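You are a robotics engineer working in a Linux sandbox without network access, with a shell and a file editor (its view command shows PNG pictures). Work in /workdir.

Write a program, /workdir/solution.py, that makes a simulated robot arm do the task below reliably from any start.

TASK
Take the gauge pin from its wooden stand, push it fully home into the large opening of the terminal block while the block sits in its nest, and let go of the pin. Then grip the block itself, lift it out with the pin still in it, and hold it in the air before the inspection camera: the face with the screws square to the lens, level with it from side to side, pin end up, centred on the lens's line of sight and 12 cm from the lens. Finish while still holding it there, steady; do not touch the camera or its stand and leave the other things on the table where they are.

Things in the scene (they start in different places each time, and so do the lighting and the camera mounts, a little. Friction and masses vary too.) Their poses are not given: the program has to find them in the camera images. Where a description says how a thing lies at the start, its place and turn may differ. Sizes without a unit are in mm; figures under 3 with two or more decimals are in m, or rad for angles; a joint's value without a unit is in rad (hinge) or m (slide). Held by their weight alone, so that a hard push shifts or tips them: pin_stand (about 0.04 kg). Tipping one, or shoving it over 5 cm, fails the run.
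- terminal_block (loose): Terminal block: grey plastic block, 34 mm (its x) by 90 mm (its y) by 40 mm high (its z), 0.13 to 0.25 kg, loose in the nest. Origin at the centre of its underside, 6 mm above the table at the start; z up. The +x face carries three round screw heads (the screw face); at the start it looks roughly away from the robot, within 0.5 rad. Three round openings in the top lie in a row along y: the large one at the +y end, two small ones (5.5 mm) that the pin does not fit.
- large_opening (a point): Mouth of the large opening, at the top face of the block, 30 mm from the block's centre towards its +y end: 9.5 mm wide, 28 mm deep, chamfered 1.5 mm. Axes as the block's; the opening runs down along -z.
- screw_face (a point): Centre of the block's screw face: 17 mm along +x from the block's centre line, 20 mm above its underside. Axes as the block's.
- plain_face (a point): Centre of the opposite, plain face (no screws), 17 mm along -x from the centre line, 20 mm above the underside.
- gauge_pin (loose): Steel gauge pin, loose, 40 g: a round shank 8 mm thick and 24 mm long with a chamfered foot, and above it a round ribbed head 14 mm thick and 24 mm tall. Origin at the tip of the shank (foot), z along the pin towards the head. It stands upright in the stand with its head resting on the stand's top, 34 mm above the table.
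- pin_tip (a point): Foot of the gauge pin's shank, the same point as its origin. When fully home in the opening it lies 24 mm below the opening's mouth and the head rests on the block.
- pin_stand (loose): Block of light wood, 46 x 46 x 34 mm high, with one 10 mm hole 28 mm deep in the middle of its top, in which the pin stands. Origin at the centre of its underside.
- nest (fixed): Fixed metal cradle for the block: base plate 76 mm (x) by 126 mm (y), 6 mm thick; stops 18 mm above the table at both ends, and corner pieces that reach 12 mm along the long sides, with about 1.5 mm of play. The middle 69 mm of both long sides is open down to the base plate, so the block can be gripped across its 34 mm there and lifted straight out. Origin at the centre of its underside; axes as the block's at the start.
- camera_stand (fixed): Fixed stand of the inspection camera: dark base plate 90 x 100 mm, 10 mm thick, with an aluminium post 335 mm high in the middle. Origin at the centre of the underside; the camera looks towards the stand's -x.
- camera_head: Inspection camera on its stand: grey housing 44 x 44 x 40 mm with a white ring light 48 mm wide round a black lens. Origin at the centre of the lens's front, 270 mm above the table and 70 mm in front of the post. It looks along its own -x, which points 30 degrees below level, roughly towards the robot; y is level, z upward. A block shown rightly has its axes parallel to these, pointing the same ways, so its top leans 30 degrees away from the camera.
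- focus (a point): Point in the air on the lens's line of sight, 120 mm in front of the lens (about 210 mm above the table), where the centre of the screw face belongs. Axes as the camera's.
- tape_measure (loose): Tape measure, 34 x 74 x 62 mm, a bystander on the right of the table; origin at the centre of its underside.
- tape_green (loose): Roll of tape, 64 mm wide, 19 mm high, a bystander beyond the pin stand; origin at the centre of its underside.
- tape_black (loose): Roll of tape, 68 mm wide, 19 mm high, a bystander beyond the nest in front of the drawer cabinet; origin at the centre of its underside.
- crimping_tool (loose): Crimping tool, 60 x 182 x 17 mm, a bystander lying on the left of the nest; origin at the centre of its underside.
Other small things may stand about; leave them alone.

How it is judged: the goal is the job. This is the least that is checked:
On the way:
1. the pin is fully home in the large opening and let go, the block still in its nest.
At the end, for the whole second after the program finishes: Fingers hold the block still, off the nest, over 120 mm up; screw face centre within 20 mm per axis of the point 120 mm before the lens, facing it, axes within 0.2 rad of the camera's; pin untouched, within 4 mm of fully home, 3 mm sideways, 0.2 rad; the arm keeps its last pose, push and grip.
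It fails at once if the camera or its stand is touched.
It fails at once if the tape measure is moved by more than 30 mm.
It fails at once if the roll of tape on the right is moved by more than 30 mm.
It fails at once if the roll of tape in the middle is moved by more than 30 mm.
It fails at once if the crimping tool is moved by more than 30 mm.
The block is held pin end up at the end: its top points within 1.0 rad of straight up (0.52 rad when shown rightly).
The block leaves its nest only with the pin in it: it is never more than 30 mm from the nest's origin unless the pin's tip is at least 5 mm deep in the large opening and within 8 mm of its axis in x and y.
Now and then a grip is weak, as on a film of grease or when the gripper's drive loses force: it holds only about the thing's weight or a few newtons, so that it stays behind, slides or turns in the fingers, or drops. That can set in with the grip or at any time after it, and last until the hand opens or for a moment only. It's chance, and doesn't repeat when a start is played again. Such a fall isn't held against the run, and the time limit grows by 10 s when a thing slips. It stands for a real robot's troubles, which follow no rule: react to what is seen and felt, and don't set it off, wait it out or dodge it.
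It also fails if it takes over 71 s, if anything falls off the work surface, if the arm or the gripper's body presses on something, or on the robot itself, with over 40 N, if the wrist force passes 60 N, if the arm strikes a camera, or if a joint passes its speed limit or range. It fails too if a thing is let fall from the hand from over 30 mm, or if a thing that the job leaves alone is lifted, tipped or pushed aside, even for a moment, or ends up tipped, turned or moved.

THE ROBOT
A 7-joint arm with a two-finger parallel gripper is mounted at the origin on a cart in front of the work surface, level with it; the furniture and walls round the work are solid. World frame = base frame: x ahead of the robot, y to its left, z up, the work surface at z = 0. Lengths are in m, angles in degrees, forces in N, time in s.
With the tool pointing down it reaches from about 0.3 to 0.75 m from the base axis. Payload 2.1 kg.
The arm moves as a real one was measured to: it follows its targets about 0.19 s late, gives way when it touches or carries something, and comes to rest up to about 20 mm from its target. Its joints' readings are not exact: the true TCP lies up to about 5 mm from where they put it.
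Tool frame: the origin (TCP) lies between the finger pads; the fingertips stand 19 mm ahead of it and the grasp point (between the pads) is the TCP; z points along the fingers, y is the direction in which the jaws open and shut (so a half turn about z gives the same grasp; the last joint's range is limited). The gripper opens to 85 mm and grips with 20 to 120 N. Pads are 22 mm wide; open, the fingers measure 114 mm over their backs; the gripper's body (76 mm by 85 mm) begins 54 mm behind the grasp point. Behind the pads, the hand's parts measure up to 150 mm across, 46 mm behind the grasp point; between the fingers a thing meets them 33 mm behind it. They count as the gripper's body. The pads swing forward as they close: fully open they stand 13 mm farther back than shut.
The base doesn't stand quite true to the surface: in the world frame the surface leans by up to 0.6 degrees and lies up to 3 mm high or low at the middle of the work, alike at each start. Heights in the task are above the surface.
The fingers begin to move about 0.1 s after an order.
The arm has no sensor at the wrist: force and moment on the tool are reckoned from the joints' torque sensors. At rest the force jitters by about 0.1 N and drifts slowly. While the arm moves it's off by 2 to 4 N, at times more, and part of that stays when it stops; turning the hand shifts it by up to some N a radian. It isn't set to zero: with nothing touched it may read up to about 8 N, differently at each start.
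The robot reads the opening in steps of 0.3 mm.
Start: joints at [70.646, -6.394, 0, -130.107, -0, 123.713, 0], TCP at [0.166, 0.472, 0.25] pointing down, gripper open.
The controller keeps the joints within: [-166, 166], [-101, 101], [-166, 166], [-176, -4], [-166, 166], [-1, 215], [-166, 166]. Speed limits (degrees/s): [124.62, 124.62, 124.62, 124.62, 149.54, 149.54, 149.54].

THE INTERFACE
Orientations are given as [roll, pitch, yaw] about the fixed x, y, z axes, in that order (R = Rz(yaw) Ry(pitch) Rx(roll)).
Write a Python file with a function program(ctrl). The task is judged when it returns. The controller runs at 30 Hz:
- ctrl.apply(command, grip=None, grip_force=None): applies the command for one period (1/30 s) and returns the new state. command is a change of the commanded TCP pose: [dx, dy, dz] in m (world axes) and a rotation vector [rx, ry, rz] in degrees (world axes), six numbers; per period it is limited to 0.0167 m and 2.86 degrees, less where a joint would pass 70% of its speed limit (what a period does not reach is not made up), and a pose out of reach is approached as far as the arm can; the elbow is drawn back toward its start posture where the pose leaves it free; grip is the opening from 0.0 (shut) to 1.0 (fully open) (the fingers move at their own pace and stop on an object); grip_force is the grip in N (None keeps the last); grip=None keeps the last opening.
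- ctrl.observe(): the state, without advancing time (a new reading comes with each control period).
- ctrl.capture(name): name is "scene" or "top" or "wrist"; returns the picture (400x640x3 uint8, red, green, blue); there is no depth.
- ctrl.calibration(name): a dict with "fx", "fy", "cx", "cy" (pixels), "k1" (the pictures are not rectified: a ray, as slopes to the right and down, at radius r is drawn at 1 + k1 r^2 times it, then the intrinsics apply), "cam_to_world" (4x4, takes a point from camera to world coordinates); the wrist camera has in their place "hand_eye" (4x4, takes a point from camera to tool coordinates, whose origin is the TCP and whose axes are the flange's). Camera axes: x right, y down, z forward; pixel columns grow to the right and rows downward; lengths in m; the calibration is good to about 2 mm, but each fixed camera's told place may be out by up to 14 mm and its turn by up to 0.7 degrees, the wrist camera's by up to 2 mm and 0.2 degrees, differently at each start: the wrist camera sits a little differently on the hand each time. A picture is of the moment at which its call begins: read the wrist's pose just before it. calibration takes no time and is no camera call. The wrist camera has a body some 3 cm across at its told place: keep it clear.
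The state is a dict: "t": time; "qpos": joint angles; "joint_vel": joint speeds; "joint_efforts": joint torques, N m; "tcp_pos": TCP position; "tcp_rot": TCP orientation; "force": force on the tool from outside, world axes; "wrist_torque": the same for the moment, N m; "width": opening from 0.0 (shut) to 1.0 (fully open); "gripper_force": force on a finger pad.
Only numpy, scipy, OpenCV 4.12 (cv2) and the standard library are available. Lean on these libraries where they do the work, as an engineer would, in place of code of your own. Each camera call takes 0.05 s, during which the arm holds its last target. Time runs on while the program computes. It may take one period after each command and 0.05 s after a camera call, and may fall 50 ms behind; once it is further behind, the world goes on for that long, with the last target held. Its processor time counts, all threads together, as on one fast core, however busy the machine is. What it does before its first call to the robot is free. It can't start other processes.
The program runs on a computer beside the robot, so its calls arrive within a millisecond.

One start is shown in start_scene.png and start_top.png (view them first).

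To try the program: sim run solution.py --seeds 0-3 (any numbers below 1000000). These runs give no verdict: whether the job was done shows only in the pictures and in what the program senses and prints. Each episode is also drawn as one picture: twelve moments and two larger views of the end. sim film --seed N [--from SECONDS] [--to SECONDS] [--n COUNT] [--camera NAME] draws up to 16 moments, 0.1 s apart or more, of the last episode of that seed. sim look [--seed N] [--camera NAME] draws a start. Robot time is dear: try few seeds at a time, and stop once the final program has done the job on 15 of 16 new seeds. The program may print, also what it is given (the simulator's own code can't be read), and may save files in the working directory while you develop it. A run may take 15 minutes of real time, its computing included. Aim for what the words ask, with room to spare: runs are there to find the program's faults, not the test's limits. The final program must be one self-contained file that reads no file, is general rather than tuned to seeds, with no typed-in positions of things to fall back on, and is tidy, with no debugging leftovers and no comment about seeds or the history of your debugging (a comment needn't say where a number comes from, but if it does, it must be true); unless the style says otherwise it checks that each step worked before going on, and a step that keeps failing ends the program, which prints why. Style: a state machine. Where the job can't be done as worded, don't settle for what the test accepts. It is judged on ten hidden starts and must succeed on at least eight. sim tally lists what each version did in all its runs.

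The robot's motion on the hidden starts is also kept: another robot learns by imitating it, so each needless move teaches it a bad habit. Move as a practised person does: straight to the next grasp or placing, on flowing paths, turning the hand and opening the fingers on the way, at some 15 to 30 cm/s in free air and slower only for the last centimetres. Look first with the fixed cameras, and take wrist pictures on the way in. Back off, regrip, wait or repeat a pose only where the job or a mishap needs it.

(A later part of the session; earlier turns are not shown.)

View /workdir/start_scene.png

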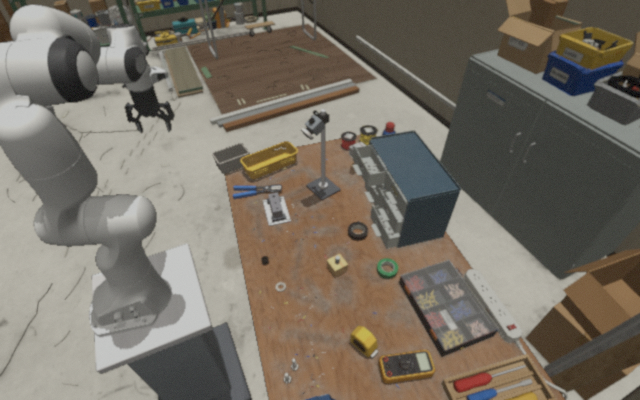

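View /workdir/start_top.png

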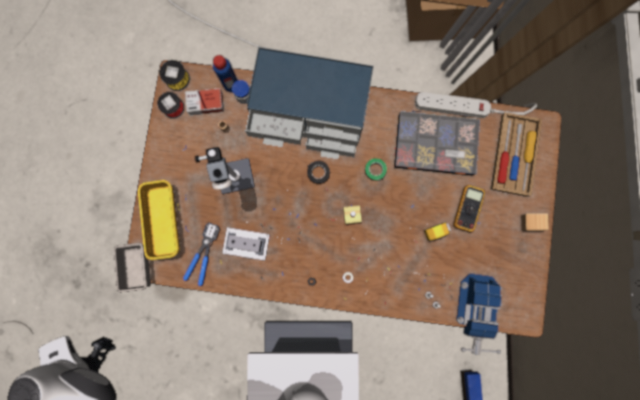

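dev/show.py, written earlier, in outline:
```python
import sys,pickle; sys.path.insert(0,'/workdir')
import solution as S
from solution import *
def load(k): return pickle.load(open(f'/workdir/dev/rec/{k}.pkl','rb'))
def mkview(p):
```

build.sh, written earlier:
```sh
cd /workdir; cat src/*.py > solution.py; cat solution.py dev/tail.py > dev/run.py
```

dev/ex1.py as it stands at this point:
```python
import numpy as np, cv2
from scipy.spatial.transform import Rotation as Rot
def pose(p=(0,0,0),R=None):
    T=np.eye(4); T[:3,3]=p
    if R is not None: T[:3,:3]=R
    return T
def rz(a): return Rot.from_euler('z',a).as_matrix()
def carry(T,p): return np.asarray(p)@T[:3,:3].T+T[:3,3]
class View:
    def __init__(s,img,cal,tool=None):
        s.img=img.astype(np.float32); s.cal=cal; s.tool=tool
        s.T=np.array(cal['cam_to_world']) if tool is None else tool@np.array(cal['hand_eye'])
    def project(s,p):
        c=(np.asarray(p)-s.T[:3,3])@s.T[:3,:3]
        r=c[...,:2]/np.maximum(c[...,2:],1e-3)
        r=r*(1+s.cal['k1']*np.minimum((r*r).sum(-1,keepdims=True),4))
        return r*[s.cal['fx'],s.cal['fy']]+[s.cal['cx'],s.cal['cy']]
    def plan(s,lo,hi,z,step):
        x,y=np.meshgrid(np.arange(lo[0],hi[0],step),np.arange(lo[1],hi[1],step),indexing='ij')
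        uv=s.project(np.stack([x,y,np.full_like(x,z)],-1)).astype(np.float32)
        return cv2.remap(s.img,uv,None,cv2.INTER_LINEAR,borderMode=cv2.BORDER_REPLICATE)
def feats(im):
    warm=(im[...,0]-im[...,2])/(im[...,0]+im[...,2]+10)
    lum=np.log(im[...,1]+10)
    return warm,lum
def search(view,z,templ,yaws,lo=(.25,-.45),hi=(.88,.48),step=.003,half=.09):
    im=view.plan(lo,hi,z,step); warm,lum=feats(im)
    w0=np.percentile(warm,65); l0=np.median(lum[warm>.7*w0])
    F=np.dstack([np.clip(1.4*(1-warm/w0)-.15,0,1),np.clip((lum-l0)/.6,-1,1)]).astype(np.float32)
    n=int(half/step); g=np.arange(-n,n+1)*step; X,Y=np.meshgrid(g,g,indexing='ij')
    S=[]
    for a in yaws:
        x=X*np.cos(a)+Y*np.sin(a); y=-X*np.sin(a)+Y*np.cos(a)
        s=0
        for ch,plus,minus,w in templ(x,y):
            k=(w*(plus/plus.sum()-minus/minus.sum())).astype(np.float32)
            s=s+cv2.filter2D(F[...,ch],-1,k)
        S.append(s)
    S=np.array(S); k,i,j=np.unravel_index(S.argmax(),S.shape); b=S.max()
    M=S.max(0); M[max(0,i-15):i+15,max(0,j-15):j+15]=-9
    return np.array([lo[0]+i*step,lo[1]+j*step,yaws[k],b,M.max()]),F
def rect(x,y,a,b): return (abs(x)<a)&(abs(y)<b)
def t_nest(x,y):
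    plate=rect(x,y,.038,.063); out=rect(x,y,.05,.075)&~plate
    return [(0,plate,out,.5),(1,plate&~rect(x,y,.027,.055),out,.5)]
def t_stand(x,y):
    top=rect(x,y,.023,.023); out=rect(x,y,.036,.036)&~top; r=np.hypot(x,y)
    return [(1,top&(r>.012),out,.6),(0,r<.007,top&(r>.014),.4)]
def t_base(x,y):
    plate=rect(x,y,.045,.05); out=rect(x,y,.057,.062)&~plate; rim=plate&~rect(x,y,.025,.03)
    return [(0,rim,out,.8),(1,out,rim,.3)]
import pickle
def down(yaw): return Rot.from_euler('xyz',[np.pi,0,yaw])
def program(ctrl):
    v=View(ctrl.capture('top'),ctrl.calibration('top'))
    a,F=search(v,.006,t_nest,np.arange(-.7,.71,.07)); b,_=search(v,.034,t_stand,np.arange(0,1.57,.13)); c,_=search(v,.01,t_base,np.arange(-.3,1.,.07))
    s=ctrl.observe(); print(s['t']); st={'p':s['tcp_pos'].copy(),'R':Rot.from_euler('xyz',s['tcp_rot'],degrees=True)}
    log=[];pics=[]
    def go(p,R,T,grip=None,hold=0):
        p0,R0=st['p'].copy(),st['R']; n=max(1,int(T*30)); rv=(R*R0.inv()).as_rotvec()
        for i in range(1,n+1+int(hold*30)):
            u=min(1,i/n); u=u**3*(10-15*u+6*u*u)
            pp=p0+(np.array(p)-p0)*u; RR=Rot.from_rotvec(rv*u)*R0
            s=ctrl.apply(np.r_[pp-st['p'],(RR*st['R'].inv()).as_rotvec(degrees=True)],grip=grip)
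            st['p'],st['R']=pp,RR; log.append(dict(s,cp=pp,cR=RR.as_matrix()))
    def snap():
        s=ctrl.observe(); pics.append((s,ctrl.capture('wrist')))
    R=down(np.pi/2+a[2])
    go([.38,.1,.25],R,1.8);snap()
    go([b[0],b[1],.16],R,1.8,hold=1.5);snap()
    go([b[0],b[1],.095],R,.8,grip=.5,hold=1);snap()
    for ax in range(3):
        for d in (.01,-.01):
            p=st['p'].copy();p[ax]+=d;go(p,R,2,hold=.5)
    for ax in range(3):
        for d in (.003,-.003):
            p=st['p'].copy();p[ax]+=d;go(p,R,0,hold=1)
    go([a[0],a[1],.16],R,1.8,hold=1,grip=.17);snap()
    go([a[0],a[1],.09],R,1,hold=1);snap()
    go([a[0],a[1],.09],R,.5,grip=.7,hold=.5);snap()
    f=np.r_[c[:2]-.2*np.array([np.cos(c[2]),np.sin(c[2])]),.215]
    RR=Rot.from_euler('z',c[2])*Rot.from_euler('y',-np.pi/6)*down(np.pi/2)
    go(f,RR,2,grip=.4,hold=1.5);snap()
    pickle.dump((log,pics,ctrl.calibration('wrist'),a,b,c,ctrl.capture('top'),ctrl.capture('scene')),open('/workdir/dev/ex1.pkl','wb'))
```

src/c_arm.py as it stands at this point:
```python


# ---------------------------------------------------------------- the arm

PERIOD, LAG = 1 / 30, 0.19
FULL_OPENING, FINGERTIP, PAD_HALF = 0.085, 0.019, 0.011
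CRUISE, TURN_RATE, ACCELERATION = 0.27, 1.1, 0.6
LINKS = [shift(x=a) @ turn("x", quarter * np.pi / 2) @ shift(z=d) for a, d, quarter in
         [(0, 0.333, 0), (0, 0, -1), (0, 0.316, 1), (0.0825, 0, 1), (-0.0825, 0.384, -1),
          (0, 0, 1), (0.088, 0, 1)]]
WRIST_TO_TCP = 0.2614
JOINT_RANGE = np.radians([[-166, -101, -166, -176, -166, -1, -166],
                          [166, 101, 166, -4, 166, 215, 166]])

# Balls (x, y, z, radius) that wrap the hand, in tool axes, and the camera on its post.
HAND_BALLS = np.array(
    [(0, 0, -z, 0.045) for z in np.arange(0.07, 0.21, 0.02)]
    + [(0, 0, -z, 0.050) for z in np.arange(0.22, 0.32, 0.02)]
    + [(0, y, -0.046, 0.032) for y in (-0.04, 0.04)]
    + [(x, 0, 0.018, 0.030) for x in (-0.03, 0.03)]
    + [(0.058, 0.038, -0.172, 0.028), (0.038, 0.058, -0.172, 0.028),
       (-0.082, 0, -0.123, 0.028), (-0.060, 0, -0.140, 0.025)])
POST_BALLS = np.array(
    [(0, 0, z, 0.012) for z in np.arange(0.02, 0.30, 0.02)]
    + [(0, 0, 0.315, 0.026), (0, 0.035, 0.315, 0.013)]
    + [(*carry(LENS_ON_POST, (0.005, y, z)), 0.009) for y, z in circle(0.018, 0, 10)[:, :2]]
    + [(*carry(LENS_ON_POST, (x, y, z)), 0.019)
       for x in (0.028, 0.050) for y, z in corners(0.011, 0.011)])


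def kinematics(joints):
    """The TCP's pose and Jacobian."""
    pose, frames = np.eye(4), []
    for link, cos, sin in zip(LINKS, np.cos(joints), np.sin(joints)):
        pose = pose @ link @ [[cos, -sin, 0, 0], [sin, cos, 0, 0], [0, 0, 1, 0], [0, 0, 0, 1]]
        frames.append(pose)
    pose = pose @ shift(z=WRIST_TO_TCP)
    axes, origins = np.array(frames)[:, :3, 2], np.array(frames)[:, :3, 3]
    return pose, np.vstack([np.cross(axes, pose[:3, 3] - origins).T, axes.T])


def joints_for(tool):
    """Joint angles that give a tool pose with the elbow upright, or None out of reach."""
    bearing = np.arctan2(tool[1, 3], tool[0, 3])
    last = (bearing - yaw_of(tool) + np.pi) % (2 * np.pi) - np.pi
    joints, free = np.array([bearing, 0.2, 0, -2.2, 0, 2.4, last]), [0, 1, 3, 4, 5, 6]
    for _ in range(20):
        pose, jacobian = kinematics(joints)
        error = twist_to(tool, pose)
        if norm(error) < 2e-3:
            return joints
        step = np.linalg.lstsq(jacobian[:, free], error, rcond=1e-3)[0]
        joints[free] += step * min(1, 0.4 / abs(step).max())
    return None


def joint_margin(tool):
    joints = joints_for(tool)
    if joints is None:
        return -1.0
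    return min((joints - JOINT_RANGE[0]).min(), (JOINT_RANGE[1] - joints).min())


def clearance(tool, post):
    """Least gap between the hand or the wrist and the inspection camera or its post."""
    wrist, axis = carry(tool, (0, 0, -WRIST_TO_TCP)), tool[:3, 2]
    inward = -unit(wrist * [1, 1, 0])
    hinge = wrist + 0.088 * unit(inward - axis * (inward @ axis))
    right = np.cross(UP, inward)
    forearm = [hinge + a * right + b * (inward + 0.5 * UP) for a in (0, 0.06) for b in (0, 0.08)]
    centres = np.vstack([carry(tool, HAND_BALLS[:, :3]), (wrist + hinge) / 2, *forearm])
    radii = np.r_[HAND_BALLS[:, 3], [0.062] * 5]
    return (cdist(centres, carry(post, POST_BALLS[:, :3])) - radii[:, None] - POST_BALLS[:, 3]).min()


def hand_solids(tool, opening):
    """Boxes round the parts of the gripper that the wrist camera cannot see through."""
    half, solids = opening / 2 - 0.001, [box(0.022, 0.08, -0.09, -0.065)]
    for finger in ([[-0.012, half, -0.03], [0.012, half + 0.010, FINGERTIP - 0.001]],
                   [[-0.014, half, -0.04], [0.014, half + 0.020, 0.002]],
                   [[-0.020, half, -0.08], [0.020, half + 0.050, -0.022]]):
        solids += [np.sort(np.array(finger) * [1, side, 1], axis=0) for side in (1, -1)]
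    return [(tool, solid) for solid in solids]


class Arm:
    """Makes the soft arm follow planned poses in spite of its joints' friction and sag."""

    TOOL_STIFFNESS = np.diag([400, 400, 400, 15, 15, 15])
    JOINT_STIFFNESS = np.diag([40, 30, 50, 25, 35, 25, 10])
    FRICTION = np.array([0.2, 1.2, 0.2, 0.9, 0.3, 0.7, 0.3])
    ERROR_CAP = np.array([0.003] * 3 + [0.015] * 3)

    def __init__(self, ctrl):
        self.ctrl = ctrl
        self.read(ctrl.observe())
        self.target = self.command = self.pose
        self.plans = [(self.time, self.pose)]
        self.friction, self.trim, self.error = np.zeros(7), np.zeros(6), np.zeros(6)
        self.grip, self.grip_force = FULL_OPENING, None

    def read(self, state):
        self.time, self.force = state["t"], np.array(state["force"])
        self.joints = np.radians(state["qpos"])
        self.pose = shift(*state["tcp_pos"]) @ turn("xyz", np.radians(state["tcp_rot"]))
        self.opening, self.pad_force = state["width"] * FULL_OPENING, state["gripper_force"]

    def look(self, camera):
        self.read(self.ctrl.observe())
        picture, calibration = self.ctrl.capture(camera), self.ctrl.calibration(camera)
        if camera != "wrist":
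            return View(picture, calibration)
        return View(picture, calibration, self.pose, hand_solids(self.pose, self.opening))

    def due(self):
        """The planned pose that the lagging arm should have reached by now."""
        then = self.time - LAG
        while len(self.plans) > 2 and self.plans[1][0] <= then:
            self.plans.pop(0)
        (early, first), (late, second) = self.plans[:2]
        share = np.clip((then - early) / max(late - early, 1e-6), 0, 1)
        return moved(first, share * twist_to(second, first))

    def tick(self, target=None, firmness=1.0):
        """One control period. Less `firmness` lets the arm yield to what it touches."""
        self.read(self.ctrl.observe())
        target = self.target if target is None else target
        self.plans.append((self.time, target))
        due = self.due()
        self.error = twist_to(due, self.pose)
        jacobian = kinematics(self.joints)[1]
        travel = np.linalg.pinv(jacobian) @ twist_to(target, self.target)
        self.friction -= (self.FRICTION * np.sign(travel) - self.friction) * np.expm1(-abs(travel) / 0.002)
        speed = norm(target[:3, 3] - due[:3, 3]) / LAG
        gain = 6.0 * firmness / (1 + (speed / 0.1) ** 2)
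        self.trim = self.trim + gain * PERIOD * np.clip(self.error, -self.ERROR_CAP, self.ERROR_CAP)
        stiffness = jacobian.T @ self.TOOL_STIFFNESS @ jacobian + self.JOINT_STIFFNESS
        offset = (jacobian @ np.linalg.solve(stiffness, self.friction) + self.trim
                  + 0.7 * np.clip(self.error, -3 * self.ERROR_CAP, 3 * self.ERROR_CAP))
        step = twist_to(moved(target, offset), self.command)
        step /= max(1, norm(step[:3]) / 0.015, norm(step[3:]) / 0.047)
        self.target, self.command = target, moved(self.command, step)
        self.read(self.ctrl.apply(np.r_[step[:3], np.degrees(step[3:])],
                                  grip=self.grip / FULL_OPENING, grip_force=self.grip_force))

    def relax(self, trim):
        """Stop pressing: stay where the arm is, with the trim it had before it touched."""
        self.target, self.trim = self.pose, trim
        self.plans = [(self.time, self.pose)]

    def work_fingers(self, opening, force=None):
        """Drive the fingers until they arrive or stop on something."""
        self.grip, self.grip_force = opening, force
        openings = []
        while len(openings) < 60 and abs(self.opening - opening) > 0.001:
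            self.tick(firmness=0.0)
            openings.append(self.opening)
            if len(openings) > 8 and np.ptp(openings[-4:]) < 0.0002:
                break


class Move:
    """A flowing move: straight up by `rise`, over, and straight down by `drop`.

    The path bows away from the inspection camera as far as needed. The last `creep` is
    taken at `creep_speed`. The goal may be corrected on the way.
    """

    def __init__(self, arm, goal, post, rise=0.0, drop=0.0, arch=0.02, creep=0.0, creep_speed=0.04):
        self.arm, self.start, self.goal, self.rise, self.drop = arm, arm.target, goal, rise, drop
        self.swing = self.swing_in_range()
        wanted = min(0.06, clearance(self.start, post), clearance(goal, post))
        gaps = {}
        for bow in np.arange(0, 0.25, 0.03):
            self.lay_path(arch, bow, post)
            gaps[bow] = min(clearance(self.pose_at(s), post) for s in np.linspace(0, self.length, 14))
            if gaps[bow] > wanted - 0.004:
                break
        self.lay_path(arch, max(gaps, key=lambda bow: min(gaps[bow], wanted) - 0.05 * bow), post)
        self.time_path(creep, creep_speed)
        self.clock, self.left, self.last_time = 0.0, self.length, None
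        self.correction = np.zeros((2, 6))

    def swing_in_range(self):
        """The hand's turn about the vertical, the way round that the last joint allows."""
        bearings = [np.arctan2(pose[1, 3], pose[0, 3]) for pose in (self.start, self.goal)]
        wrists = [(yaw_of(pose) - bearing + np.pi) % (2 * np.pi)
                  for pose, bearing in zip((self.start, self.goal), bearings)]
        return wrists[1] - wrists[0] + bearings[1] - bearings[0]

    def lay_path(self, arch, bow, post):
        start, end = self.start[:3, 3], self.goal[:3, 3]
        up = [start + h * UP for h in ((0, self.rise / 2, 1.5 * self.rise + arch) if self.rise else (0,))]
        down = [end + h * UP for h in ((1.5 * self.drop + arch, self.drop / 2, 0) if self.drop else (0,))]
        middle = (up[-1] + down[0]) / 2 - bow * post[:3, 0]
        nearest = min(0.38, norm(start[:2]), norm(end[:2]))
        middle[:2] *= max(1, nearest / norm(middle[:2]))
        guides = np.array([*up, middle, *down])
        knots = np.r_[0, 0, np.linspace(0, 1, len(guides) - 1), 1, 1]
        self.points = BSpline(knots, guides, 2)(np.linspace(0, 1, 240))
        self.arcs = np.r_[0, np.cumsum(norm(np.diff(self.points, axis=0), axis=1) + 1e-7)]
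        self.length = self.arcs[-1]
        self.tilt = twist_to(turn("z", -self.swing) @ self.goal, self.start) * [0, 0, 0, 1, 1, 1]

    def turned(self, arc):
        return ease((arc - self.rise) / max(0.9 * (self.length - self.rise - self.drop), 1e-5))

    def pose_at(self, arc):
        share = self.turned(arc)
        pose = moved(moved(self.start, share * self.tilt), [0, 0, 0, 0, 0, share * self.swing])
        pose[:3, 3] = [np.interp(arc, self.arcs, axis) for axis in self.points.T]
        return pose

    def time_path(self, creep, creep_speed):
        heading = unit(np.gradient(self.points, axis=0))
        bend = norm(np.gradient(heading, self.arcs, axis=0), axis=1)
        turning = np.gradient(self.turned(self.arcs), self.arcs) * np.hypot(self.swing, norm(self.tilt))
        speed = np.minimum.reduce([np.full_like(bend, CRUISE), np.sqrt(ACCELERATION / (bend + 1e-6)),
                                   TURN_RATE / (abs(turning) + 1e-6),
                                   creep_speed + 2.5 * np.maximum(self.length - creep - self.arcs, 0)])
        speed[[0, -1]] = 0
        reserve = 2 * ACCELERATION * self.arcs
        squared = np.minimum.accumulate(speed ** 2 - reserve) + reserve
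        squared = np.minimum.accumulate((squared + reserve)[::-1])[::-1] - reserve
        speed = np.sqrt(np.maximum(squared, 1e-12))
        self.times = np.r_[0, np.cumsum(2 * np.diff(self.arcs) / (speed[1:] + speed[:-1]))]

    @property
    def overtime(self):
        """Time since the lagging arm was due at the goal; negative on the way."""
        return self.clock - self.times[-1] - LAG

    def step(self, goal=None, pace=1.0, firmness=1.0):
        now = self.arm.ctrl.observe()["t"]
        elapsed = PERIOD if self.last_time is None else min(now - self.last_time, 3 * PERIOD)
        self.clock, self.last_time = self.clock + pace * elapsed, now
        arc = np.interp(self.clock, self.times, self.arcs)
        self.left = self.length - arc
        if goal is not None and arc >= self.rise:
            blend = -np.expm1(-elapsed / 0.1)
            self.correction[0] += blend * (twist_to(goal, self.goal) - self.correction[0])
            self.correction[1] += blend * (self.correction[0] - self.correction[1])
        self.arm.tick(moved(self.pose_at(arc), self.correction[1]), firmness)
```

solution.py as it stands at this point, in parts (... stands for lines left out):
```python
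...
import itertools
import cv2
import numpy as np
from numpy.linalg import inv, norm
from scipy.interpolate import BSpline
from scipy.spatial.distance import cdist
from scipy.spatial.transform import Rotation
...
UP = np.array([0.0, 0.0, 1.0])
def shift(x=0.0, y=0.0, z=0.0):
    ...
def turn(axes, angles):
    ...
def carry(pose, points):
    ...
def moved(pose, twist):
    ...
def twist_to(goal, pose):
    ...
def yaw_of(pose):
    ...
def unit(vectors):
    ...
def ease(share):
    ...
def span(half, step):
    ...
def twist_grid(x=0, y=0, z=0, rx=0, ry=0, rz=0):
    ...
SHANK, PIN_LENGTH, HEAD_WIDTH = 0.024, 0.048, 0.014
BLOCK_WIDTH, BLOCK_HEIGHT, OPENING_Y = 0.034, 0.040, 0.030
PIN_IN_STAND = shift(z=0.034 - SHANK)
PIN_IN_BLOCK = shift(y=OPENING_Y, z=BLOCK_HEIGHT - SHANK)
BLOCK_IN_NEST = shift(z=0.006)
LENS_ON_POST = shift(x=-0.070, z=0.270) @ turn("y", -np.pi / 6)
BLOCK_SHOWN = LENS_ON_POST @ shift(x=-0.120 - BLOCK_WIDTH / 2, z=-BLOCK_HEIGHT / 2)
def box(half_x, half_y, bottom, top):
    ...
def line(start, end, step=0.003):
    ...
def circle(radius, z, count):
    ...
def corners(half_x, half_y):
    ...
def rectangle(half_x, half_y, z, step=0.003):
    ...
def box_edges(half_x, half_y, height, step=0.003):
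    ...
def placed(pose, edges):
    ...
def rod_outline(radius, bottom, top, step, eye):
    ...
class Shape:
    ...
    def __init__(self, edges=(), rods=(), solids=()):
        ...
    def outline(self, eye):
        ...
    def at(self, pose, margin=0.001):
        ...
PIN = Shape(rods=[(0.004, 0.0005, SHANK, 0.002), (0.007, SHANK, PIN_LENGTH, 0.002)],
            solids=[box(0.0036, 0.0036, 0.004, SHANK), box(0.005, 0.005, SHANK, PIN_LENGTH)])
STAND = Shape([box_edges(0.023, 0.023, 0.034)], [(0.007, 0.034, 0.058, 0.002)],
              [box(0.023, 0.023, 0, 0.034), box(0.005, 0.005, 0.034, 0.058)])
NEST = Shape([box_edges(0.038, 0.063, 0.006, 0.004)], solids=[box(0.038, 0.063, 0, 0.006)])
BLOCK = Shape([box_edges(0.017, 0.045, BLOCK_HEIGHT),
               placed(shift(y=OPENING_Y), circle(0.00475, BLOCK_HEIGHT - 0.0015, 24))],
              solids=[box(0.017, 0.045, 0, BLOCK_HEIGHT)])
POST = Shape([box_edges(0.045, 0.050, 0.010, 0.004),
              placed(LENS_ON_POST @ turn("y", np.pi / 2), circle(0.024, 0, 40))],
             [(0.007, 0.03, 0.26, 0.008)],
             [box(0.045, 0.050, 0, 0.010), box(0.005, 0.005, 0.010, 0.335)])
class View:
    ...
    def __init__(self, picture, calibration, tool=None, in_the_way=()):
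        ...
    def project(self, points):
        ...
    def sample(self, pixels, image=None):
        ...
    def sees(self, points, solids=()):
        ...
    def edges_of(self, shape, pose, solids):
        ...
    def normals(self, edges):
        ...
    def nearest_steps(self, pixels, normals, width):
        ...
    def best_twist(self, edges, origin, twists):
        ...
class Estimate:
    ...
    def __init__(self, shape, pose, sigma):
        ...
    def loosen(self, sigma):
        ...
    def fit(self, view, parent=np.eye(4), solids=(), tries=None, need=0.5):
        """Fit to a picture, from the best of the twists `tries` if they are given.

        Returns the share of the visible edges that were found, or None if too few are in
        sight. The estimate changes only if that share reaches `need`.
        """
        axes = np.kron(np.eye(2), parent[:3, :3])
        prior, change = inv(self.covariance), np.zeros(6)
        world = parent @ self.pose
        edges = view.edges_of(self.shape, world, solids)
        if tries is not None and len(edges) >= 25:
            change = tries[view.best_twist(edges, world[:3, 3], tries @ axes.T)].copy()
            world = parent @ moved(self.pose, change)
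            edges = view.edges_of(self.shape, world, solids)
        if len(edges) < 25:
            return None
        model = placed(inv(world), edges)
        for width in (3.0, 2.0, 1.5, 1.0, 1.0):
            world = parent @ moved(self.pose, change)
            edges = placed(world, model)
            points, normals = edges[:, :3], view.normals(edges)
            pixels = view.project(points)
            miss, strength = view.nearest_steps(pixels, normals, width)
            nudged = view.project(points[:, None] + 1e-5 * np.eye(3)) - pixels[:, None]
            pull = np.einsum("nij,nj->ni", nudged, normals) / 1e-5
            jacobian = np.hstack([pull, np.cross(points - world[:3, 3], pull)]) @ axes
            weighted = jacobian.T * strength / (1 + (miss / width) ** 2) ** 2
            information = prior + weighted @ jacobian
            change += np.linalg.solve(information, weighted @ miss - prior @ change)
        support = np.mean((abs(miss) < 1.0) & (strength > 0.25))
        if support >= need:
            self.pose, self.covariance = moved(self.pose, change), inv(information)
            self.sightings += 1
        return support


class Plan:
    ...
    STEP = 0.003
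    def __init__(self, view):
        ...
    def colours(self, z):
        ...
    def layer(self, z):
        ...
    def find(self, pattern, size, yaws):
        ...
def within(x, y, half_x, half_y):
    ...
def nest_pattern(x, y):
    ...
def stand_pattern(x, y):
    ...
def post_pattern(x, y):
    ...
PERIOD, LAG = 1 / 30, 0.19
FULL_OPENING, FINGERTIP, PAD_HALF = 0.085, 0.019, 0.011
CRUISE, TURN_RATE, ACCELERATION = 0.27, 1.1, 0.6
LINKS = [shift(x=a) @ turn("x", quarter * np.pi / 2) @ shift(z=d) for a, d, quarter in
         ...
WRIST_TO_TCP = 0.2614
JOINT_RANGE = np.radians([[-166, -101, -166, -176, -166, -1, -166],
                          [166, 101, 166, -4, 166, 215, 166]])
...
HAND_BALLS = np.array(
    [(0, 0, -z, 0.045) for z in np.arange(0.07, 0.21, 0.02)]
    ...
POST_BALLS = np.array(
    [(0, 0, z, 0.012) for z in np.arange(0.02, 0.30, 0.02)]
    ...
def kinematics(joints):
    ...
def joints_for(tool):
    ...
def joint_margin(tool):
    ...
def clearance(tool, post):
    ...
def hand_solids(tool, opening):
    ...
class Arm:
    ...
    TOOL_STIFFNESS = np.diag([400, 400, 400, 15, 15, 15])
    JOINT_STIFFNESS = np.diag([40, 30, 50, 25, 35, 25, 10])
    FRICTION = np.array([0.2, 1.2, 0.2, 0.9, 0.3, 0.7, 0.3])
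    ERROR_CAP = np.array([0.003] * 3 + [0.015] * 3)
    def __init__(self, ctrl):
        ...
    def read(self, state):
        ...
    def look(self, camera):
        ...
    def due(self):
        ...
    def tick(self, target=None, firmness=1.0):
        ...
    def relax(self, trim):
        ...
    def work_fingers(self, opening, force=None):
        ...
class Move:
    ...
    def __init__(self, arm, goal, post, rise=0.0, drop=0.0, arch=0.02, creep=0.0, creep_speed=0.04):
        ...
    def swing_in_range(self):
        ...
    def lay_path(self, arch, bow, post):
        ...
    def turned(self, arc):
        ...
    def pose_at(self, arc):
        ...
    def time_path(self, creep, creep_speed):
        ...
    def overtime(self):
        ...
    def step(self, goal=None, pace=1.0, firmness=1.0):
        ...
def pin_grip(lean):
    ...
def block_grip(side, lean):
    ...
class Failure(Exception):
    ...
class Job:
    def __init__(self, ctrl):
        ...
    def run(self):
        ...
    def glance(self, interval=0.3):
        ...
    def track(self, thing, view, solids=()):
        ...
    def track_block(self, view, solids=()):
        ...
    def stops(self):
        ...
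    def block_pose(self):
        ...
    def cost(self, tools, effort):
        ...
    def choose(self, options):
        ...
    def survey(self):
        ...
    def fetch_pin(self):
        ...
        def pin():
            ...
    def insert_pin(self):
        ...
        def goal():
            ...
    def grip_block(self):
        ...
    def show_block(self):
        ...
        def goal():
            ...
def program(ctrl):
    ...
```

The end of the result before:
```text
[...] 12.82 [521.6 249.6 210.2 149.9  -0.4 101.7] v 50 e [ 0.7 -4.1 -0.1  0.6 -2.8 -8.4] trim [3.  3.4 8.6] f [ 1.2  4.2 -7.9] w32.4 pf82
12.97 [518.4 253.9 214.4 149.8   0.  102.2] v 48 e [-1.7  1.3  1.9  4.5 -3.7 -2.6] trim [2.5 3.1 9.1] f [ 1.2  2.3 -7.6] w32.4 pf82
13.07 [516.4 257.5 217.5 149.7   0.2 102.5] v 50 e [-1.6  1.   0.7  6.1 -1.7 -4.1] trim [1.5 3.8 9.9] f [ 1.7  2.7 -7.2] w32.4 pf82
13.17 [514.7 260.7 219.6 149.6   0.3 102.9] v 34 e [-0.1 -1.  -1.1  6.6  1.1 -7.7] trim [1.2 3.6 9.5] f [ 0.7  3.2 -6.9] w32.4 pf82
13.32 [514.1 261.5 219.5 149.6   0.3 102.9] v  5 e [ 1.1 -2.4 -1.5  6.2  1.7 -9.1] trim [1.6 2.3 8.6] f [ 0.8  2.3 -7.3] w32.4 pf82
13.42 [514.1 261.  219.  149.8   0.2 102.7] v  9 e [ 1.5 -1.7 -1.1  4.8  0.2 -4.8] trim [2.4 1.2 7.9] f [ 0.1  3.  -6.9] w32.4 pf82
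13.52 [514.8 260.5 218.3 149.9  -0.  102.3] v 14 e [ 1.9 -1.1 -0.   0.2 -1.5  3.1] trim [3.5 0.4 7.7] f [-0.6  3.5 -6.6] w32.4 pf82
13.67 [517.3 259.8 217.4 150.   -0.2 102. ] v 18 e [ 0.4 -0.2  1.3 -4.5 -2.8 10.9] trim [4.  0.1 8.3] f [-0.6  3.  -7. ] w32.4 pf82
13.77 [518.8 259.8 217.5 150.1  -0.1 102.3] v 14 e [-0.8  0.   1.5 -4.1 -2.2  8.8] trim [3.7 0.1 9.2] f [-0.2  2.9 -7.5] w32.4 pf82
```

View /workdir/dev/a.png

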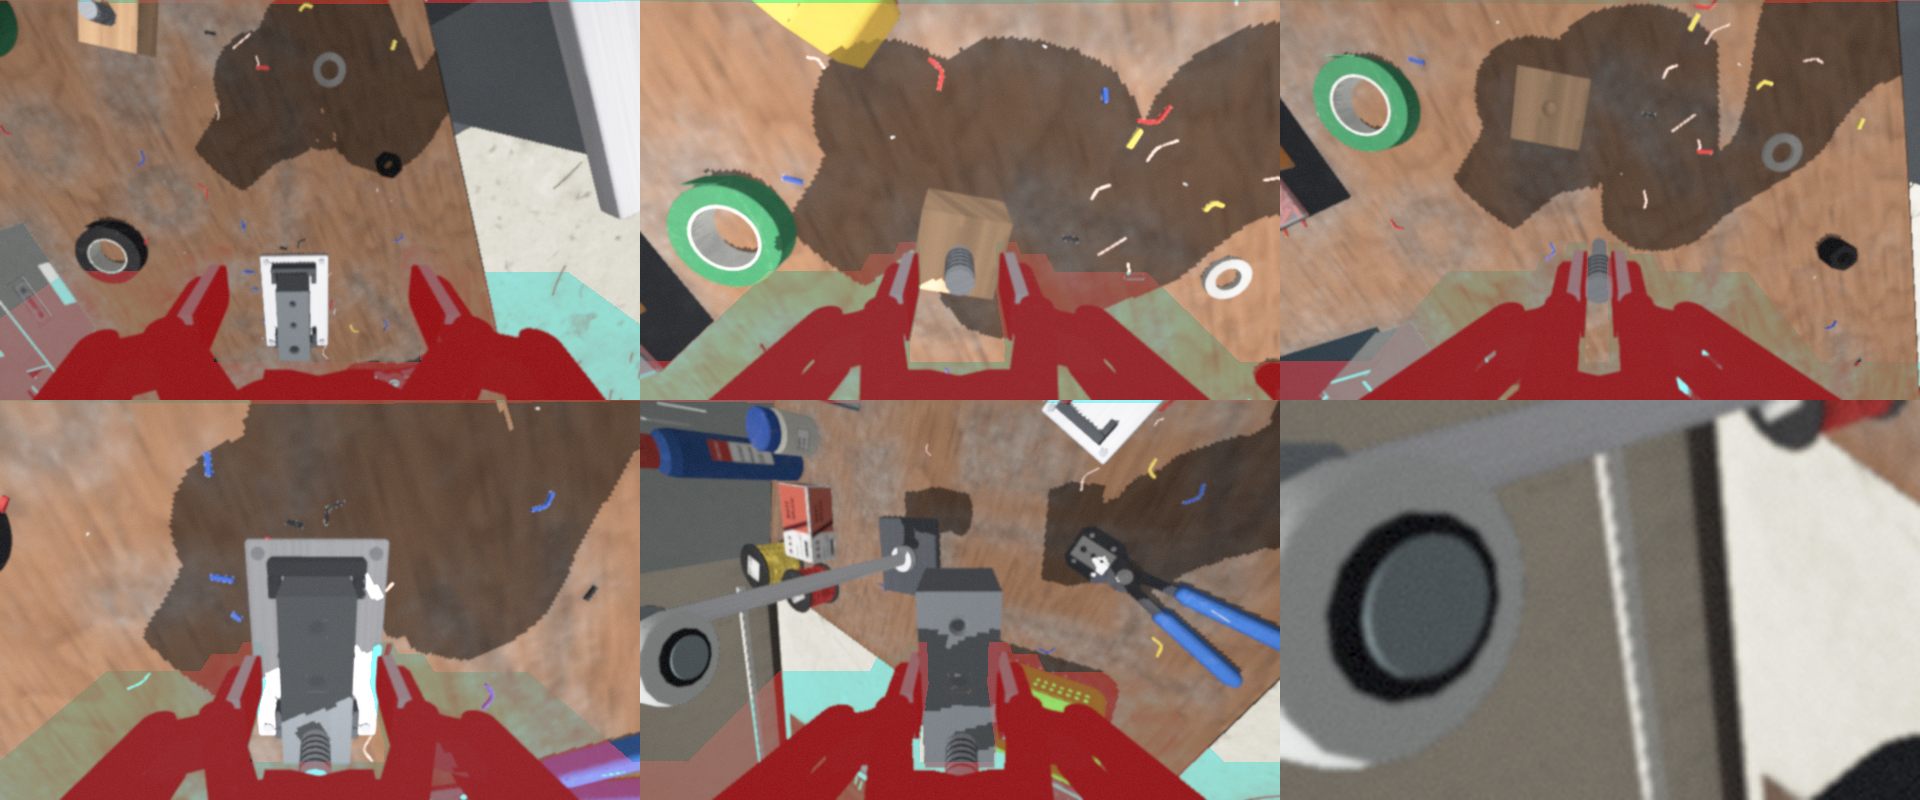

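```bash
cd /workdir; cat > dev/indep.py <<'E'
from show import *
R=load(sys.argv[1])
for name,rng in (('STAND',range(11,20)),('NEST',range(21,34))):
    p=[f for f in R['fits'] if f['name']==name][-1]['pose']
    for i in rng:
        v=mkview(R['pics'][i]); e=Estimate(getattr(S,name),p,[.005,.005,.005,.003,.003,.02]); sol=BLOCK.at(p@BLOCK_IN_NEST,.003) if name=='NEST' else []
        s=e.fit(v,solids=sol,tries=twist_grid(span(.008,.001),span(.008,.001)))
        b=Estimate(BLOCK,BLOCK_IN_NEST,[.003,.003,0,0,0,.02]); s2=b.fit(v,e.pose,[(e.pose @ shift(y=y), box(0.026, 0.011, 0, 0.019)) for y in (-0.045, 0.045)]+PIN.at(p@BLOCK_IN_NEST@PIN_IN_BLOCK,.003)) if name=='NEST' else 0
        print(name,i,round(R['pics'][i][1]['t'],2),s and round(s,2),desc(e.pose),desc(b.pose)[[0,1,5]],s2 and round(s2,2),desc(v.tool))
E
python3 dev/indep.py 440414
cat > dev/model.py <<'E'
import sys,pickle; sys.path.insert(0,'/workdir')
from solution import *
MS=[4.97,.647,3.228,3.588,1.226,1.667,1.8];COM=np.array([(.004,.002,-.048),(-.003,-.029,.003),(.028,.039,-.067),(-.053,.104,.027),(-.012,.041,-.038),(.06,-.014,-.011),(.004,-.002,.125)]);IN=[.01,.02,.03,.025,.025,.004,.007]
def mass(q):
    T=np.eye(4);F=[]
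    for L,c,s in zip(LINKS,np.cos(q),np.sin(q)): T=T@L@[[c,-s,0,0],[s,c,0,0],[0,0,1,0],[0,0,0,1]];F.append(T)
    F=np.array(F);z=F[:,:3,2];o=F[:,:3,3];c=o+np.einsum('nij,nj->ni',F[:,:3,:3],COM);m=np.tri(7)[...,None]
    Jv=np.cross(z[None],c[:,None]-o[None])*m;Jw=z[None]*m
    return np.einsum('l,lik,ljk->ij',MS,Jv,Jv)+np.einsum('l,lik,ljk->ij',IN,Jw,Jw)
Q0=np.radians([70.646,-6.394,0,-130.107,0,123.713,0])
def unpack(P):
    E=np.exp(P[:,:33])*np.r_[400,15,37,2,40,30,50,25,35,25,10,4,6,5,5,3,2,1,.3,1.4,.3,1.05,.4,.9,.35,[.2]*7,.05]
    return E[:,[0,0,0,1,1,1]],E[:,[2,2,2,3,3,3]],E[:,4:11],E[:,11:18],E[:,18:25],E[:,25:32],E[:,32],P[:,33:40]
def advance(q,v,fr,qc,J,M,par,h):
    kx,dx,kq,dq,f,arm,_,b=par;I=np.eye(7)
    K=(J.T*kx[:,None])@J+kq[:,None]*I;D=(J.T*dx[:,None])@J+dq[:,None]*I;MM=M+arm[:,None]*I
    A=inv(MM+h*D);mv=lambda A,x:(A@x[...,None])[...,0]
    v=mv(A,mv(MM,v)+h*(mv(K,qc-q)+b+fr))
    for _ in range(2):
        for j in range(7):
            n=np.clip(fr[:,j]-v[:,j]/(h*A[:,j,j]),-f[:,j],f[:,j]);v=v+h*A[:,:,j]*(n-fr[:,j])[:,None];fr[:,j]=n
    return q+h*v,v
if __name__=='__main__':
    np.set_printoptions(precision=3,suppress=True,linewidth=200)
    log=pickle.load(open('/workdir/dev/ex1.pkl','rb'))[0]
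    t=np.array([l['t'] for l in log]);q=np.radians([l['qpos'] for l in log]);T0=kinematics(q[0])[0]
    Js=[kinematics(a)[1] for a in q];Ms=[mass(a) for a in q];qc=[]
    for i,l in enumerate(log):
        T=shift(*l['cp']);T[:3,:3]=l['cR'];a=q[min(i+6,len(q)-1)].copy()
        for _ in range(3): P,J=kinematics(a);a+=np.linalg.pinv(J)@twist_to(T,P)
        qc.append(a)
    qc=np.array(qc)
    def sim(P):
        par=unpack(P);x=np.tile(q[0],(len(P),1));v=x*0;fr=x*0;o=[]
        for i in range(1,len(t)):
            n=max(3,round((t[i]-t[i-1])*90));h=(t[i]-t[i-1])/n
            for k in range(n):
                tt=t[i-1]+h*(k+.5)-par[6];c=np.stack([np.interp(tt,t-1/60,qc[:,j]) for j in range(7)],1)
                x,v=advance(x,v,fr,c,Js[i],Ms[i],par,h)
            o.append((x-q[i])@Js[i].T*[1e3,1e3,1e3,200,200,200])
        return np.hstack([np.hstack(o),P[:,:33]*4,P[:,33:]*.5])
    p=np.r_[np.zeros(33),.3,1.3,1,-1,.6,-.5,0]
    for it in range(14):
        r=sim(p+np.vstack([np.zeros(40),np.eye(40)*.02]));G=(r[1:]-r[0])/.02
        c=np.array([p-np.linalg.solve(G@G.T+l*np.eye(40),G@r[0])*s for l in (1,30,300,3000) for s in (1,.5)]);rr=sim(c);p=c[(rr**2).sum(1).argmin()];print(it,r[0].std(),end=' | ')
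    print();[print(a) for a in unpack(p[None])];np.save('/workdir/dev/par.npy',p)
E
time python3 dev/model.py
```

```text
STAND 11 3.53 0.88 [ 510.1 -248.     3.8   -0.5    0.4   51. ] [0. 0. 0.] 0 [ 459.7 -123.3  188.4 -179.9   -0.8   62. ]
STAND 12 3.85 0.93 [ 507.7 -249.1    1.8   -0.5    0.3   51.1] [0. 0. 0.] 0 [ 490.  -202.7  172.4  179.9   -0.5   61.5]
STAND 13 4.17 0.91 [ 506.3 -249.1    1.3   -0.5    0.3   51.1] [0. 0. 0.] 0 [ 508.1 -251.7  132.8 -179.9    0.3   61.8]
STAND 14 4.48 0.86 [ 506.4 -248.3    1.3   -0.4    0.3   51.4] [0. 0. 0.] 0 [ 508.8 -249.3   89.1 -179.8    0.4   62. ]
STAND 15 4.8 0.81 [ 506.4 -247.7    1.1   -0.4    0.3   51.4] [0. 0. 0.] 0 [ 505.7 -251.1   69.5 -180.     0.    61.8]
STAND 16 5.12 0.79 [ 506.6 -247.6    1.2   -0.4    0.3   51.3] [0. 0. 0.] 0 [ 507.5 -246.8   58.4  179.9   -0.3   62.1]
STAND 17 6.07 0.72 [ 506.8 -248.1    1.    -0.4    0.4   51.3] [0. 0. 0.] 0 [ 507.7 -247.4   78.2 -180.     0.2   61.4]
STAND 18 6.38 0.64 [ 507.  -248.8    1.6   -0.4    0.4   51.3] [0. 0. 0.] 0 [ 508.9 -240.6  119.6  179.8   -0.2   61.5]
STAND 19 6.7 0.64 [ 509.  -248.6    2.3   -0.5    0.4   51.2] [0. 0. 0.] 0 [ 514.9 -170.6  126.3 -179.7   -0.1   61.8]
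NEST 21 7.33 0.57 [522.2  77.   -0.8   0.3  -0.1 -26.7] [-0.2  0.4  0.3] 0.82 [524.6   2.  135.3 180.   -0.6  62.7]
NEST 22 7.65 0.97 [523.6  76.6  -0.2   0.3  -0.1 -26.6] [-0.2  0.5 -0.4] 0.72 [532.9  78.7 133.3 179.8  -0.6  63.1]
NEST 23 7.97 0.99 [523.9  77.1   0.1   0.3  -0.1 -26.5] [-0.3 -1.2 -0.1] 0.96 [535.8 101.8 112.  180.   -0.4  63.1]
NEST 24 8.28 1.0 [523.7  77.6   0.    0.3  -0.1 -26.5] [-0.4 -1.2 -0. ] 0.91 [536.4 103.   92.8 179.9  -0.5  63.1]
NEST 25 9.17 0.99 [523.2  77.9  -0.1   0.3  -0.1 -26.5] [-0.3  0.2 -0. ] 0.92 [535.8 102.8  67.9 179.8  -0.4  63.4]
NEST 26 9.45 1.0 [523.2  78.   -0.    0.3  -0.1 -26.5] [-0.3  0.1 -0. ] 0.88 [536.1 102.8  67.7 179.7  -0.5  63.4]
NEST 27 9.77 0.99 [523.2  78.    0.1   0.3  -0.1 -26.5] [-0.3  0.2 -0. ] 0.9 [535.1 100.8  68.  179.7  -0.4  63.3]
NEST 28 10.08 0.97 [522.7  78.4  -0.1   0.4  -0.1 -26.4] [-0.3  0.1 -0.1] 0.85 [525.   77.7  67.  179.8  -0.   63.4]
NEST 29 10.4 0.95 [522.4  78.9   0.    0.4  -0.1 -26.4] [-0.2 -0.1 -0.1] 0.9 [519.6  75.2  49.4 179.7  -0.1  63.6]
NEST 30 10.98 0.94 [522.4  78.9  -0.1   0.3  -0.1 -26.5] [1.2 0.7 0.1] 0.85 [524.1  78.6  42.9 179.5  -0.5  63.6]
NEST 31 11.3 0.97 [522.5  78.8  -0.    0.4  -0.1 -26.5] [0. 0. 0.] 0.46 [ 521.2   78.3   44.6 -179.9   -0.1   63.6]
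NEST 32 11.62 0.98 [523.   78.2   0.1   0.3  -0.1 -26.4] [0. 0. 0.] 0.09 [526.8  84.2  80.9 179.2  -0.5  64.3]
NEST 33 11.93 0.92 [523.8  78.7   0.4   0.3  -0.1 -26.5] [0. 0. 0.] 0.22 [529.3 124.8 125.  171.3  -0.1  74.7]
0 2.298490325281467 | 1 0.8070688298190934 | 2 0.6914153301267268 | 3 0.6547261188269125 | 4 0.6411264364450594 | 5 0.639694505065514 | 6 0.6393244482864393 | 7 0.6384040567010281 | 8 0.6381314513106024 | 9 0.6380409080002084 | 10 0.6380004287179977 | 11 0.6379959337104156 | 12 0.6380006824744057 | 13 0.6380007003158592 | 
[[316.19 316.19 316.19   6.21   6.21   6.21]]
[[37.71  37.71  37.71   1.085  1.085  1.085]]
[[94.123 43.191 99.029 21.055 45.796 71.881  8.641]]
[[11.325  9.399 13.988  7.744  5.966  9.82   1.306]]
[[0.93  1.075 0.466 0.667 1.132 1.781 0.252]]
[[0.285 0.297 0.136 0.156 0.125 0.208 0.068]]
[0.061]
[[-0.162  0.987  1.323 -0.738  0.306 -0.26  -0.056]]

real	0m20.095s
user	0m20.506s
sys	0m0.065s
```

```bash
cd /workdir; python3 - <<'E'
s=open('src/c_arm.py').read()
a=s.index('    TOOL_STIFFNESS ='); b=s.index('    def __init__(self, ctrl)')
s=s[:a]+'''    TOOL_STIFFNESS = np.diag([316, 316, 316, 6, 6, 6])
    JOINT_STIFFNESS = np.diag([94, 43, 99, 21, 46, 72, 9])
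    FRICTION = np.array([0.93, 1.07, 0.47, 0.67, 1.13, 1.78, 0.25])
    DRAG = np.array([-2.0, 3.0, -1.0, 4.0, 0.0, 0.0, 0.0])
    ERROR_CAP = np.array([0.003] * 3 + [0.015] * 3)
    P_GAIN, I_GAIN, D_GAIN, LEAD, SLIDE, FAST = 0.7, 4.0, 0.1, 0.008, 0.002, 0.1

'''+s[b:]
s=s.replace("self.grip, self.grip_force = FULL_OPENING, None","self.velocity, self.acceleration = np.zeros(6), np.zeros(6)\n        self.grip, self.grip_force = FULL_OPENING, None")
a=s.index('        self.plans.append((self.time, target))'); b=s.index('        step = twist_to(moved(target, offset)')
s=s[:a]+'''        elapsed = max(self.time - self.plans[-1][0], PERIOD)
        self.plans.append((self.time, target))
        error, velocity = twist_to(self.due(), self.pose), twist_to(target, self.target) / elapsed
        self.acceleration += 0.5 * ((velocity - self.velocity) / elapsed - self.acceleration)
        feedback = self.P_GAIN * error + self.D_GAIN * (error - self.error) / elapsed
        self.error, self.velocity = error, velocity
        gain = self.I_GAIN * firmness / (1 + (norm(velocity[:3]) / self.FAST) ** 2)
        self.trim = self.trim + gain * PERIOD * np.clip(error, -self.ERROR_CAP, self.ERROR_CAP)

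        jacobian = kinematics(self.joints)[1]
        rates = np.linalg.pinv(jacobian) @ velocity
        sliding = -np.expm1(-abs(rates) * elapsed / self.SLIDE)
        self.friction += sliding * (self.FRICTION * np.sign(rates) - self.friction)
        stiffness = jacobian.T @ self.TOOL_STIFFNESS @ jacobian + self.JOINT_STIFFNESS
        offset = (jacobian @ np.linalg.solve(stiffness, self.friction + self.DRAG * rates)
                  + self.LEAD * self.acceleration * [1, 1, 1, 0, 0, 0] + self.trim
                  + np.clip(feedback, -3 * self.ERROR_CAP, 3 * self.ERROR_CAP))
'''+s[b:]
open('src/c_arm.py','w').write(s)
E
sh dev/build.sh; cat > dev/tune.py <<'E'
import os; os.environ['OPENBLAS_NUM_THREADS']='1'
from model import *
import solution as S
from multiprocessing import Pool
np.set_printoptions(precision=3,suppress=True,linewidth=200)
P0=np.load('/workdir/dev/par.npy')
class Fake:
    def __init__(s,seed):
        p=P0+np.random.default_rng(seed).normal(0,1,40)*np.r_[[.08]*18,[.25]*7,[.1]*8,[.3]*7]
        s.par=unpack(p[None]);s.q=Q0[None].copy();s.v=s.q*0;s.fr=s.q*0;s.t=0;s.c=[Q0.copy()]*2;s.ct=[-1,0];s.T=kinematics(Q0)[0];s.upd()
    def upd(s):
        T,s.J=kinematics(s.q[0]);s.st=dict(t=s.t,qpos=np.degrees(s.q[0]),tcp_pos=T[:3,3],tcp_rot=Rotation.from_matrix(T[:3,:3]).as_euler('xyz',degrees=True),force=np.zeros(3),width=1,gripper_force=0)
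    def observe(s): return s.st
    def run(s,d):
        M=mass(s.q[0]);h=d/3;c=np.array(s.c[-8:])
        for k in range(3):
            qc=np.array([np.interp(s.t+h/2-s.par[6][0],s.ct[-8:],c[:,j]) for j in range(7)])
            s.q,s.v=advance(s.q,s.v,s.fr,qc,s.J,M,s.par,h);s.t+=h
        s.upd();return s.st
    def apply(s,u,**k):
        s.T=moved(s.T,np.r_[u[:3],np.radians(u[3:])]);a=s.c[-1].copy()
        for i in range(2):
            T,J=kinematics(a);Jp=np.linalg.pinv(J);a+=Jp@twist_to(s.T,T)+(i==0)*.016*(np.eye(7)-Jp@J)@(np.eye(7)[2]*-2*a[2])
        s.c.append(a);s.ct.append(s.t+1/60);return s.run(1/30)
names='LAG P I D LEAD SLIDE FAST FR d1 d2 d4 cap'.split()
x0=np.array([.18,.7,4,.1,.008,.002,.1,.8,-2,3,4,.003]);sg=np.array([.015,.3,1.5,.06,.004,.001,.04,.2,2,2,1.5,.001])
F0=np.array([0.93, 1.07, 0.47, 0.67, 1.13, 1.78, 0.25])
def setp(x):
    S.LAG=x[0];A=S.Arm;A.P_GAIN,A.I_GAIN,A.D_GAIN,A.LEAD=x[1:5];A.SLIDE=abs(x[5])+1e-5;A.FAST=abs(x[6]);A.FRICTION=F0*x[7];A.DRAG=np.array([x[8],x[9],x[8],x[10],0,0,0]);A.ERROR_CAP=np.array([1,1,1,5,5,5])*abs(x[11])
def cost(x,show=False):
    if x is not None: setp(x)
    tot=[]
    for seed,(pin,nest,yaw) in enumerate([((.5,-.25),(.53,.08),1.1),((.38,-.15),(.62,0),1.9)]):
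        c=Fake(seed);arm=Arm(c);post=shift(.9,.6);D=turn('xz',(np.pi,yaw));h=shift(*nest,.066)@D@shift(.03)
        for g,k,ot in ((shift(*pin,.055)@D,dict(drop=.04,arch=.06,creep=.008),0),(h,dict(rise=.03,drop=.04,creep=.03,creep_speed=.03),0),(shift(*nest,.044)@D,dict(drop=.015,arch=.005,creep=.005),0),(shift(.5,.22,.22)@turn('y',-.52)@D,dict(rise=.02),.3)):
            m=Move(arm,g,post,**k);last=-1;E=[];U=[]
            while m.overtime<ot:
                if c.t-last>.3: last=c.t;c.run(.05)
                m.step();U.append(twist_to(arm.command,arm.target)[:3]*1e3)
                if m.left<.03 and 'drop' in k: E.append(norm((arm.pose-g)[:2,3])*1e3)
                elif 'rise' in k and m.length-m.left<.03: E.append(norm((arm.pose-m.start)[:2,3])*1e3)
            Z=[]
            for i in range(12): arm.tick(firmness=0);Z.append(norm((arm.pose-g)[:3,3])*1e3)
            j=np.mean(np.diff(U,2,axis=0)**2)
            tot.append([np.mean(np.square(E)),np.mean(np.square(Z)),j])
            if show: print('lat max %.1f end %.1f..%.1f jitter %.2f t %.1f'%(max(E),Z[0],Z[-1],j**.5,c.t))
    return np.mean(tot,0)@[1,.7,.5]
if __name__=='__main__':
    print(cost(np.array([.19,.7,6,0,0,.002,.1,1,0,0,0,.003]),True));print(cost(x0,True));rng=np.random.default_rng(0);x=x0
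    with Pool(4) as p:
        for it in range(14):
            X=x+sg*rng.normal(size=(32,len(x)));c=np.array(p.map(cost,X));e=X[np.argsort(c)[:8]];sg=.6*sg+.4*np.sqrt(((e-x)**2).mean(0));x=e.mean(0);print(it,np.sort(c)[:8].mean(),x,flush=True)
    print(names);cost(x,True)
E
time python3 dev/tune.py
```

```text
lat max 3.2 end 1.4..2.8 jitter 2.53 t 4.9
lat max 2.2 end 1.2..1.6 jitter 1.70 t 9.2
lat max 22.3 end 4.0..2.8 jitter 0.70 t 10.8
lat max 1.3 end 2.4..2.3 jitter 1.41 t 13.4
lat max 2.0 end 1.9..2.2 jitter 2.51 t 4.4
lat max 2.7 end 1.3..1.7 jitter 1.56 t 8.4
lat max 19.9 end 4.0..3.4 jitter 0.48 t 10.0
lat max 2.5 end 1.6..1.5 jitter 1.83 t 13.0
24.83778259654868
lat max 2.1 end 2.2..3.1 jitter 2.74 t 4.9
lat max 2.9 end 0.6..0.7 jitter 1.90 t 9.2
lat max 20.2 end 1.3..1.4 jitter 1.64 t 10.7
lat max 1.5 end 0.9..0.8 jitter 2.10 t 13.3
lat max 3.0 end 1.7..2.6 jitter 3.01 t 4.4
lat max 2.4 end 0.3..0.6 jitter 1.78 t 8.4
lat max 17.7 end 0.9..1.2 jitter 1.51 t 9.9
lat max 2.2 end 1.5..1.4 jitter 2.51 t 13.0
20.179622815575648
0 16.998565828013902 [ 0.176  0.82   3.915  0.046  0.007  0.002  0.091  0.917 -2.023  4.097  3.576  0.003]
1 16.46202481116496 [ 0.181  1.051  4.41   0.069  0.007  0.002  0.07   1.013 -0.456  4.125  3.772  0.003]
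2 14.673606906681247 [0.17  1.056 4.27  0.063 0.006 0.003 0.064 1.13  1.568 3.92  4.362 0.003]
3 13.658436808186522 [0.158 1.1   4.521 0.085 0.007 0.003 0.066 1.201 1.47  3.705 5.528 0.003]
4 12.592215669340312 [0.134 1.143 5.041 0.072 0.007 0.003 0.075 1.188 2.117 3.796 5.644 0.002]
5 11.45087775471455 [0.126 1.258 4.953 0.08  0.008 0.003 0.068 1.23  2.404 4.557 6.186 0.003]
6 10.473001351434867 [0.118 1.342 4.878 0.071 0.009 0.003 0.066 1.086 3.102 5.055 6.278 0.002]
7 10.256659840468384 [0.115 1.388 4.608 0.068 0.009 0.003 0.06  1.148 3.861 4.677 6.705 0.002]
8 9.901988508411229 [0.114 1.488 4.531 0.078 0.01  0.003 0.049 1.134 4.083 4.503 7.181 0.003]
9 9.49116354798384 [0.106 1.498 5.075 0.082 0.01  0.003 0.044 1.109 4.488 4.813 7.396 0.003]
10 9.146958665593077 [0.098 1.511 5.274 0.074 0.011 0.003 0.047 1.109 4.984 5.189 8.114 0.002]
11 8.866092317275097 [0.098 1.452 5.597 0.076 0.011 0.002 0.052 1.063 6.334 5.484 8.133 0.002]
12 8.522535346737255 [0.101 1.475 5.46  0.076 0.012 0.002 0.055 1.058 7.855 6.043 8.463 0.002]
13 8.249735062638504 [0.104 1.452 5.473 0.074 0.013 0.002 0.049 1.027 9.318 6.552 8.812 0.002]
['LAG', 'P', 'I', 'D', 'LEAD', 'SLIDE', 'FAST', 'FR', 'd1', 'd2', 'd4', 'cap']
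lat max 1.5 end 2.2..3.7 jitter 2.88 t 4.8
lat max 1.4 end 1.0..0.9 jitter 2.09 t 9.0
lat max 10.4 end 1.0..1.2 jitter 2.21 t 10.5
lat max 1.0 end 0.8..0.6 jitter 2.15 t 13.0
lat max 2.6 end 2.1..3.1 jitter 3.09 t 4.3
lat max 2.0 end 1.0..1.0 jitter 2.00 t 8.3
lat max 10.8 end 0.7..0.9 jitter 1.87 t 9.8
lat max 1.1 end 1.0..1.0 jitter 2.32 t 12.7

real	2m3.344s
user	7m53.005s
sys	0m0.190s
```

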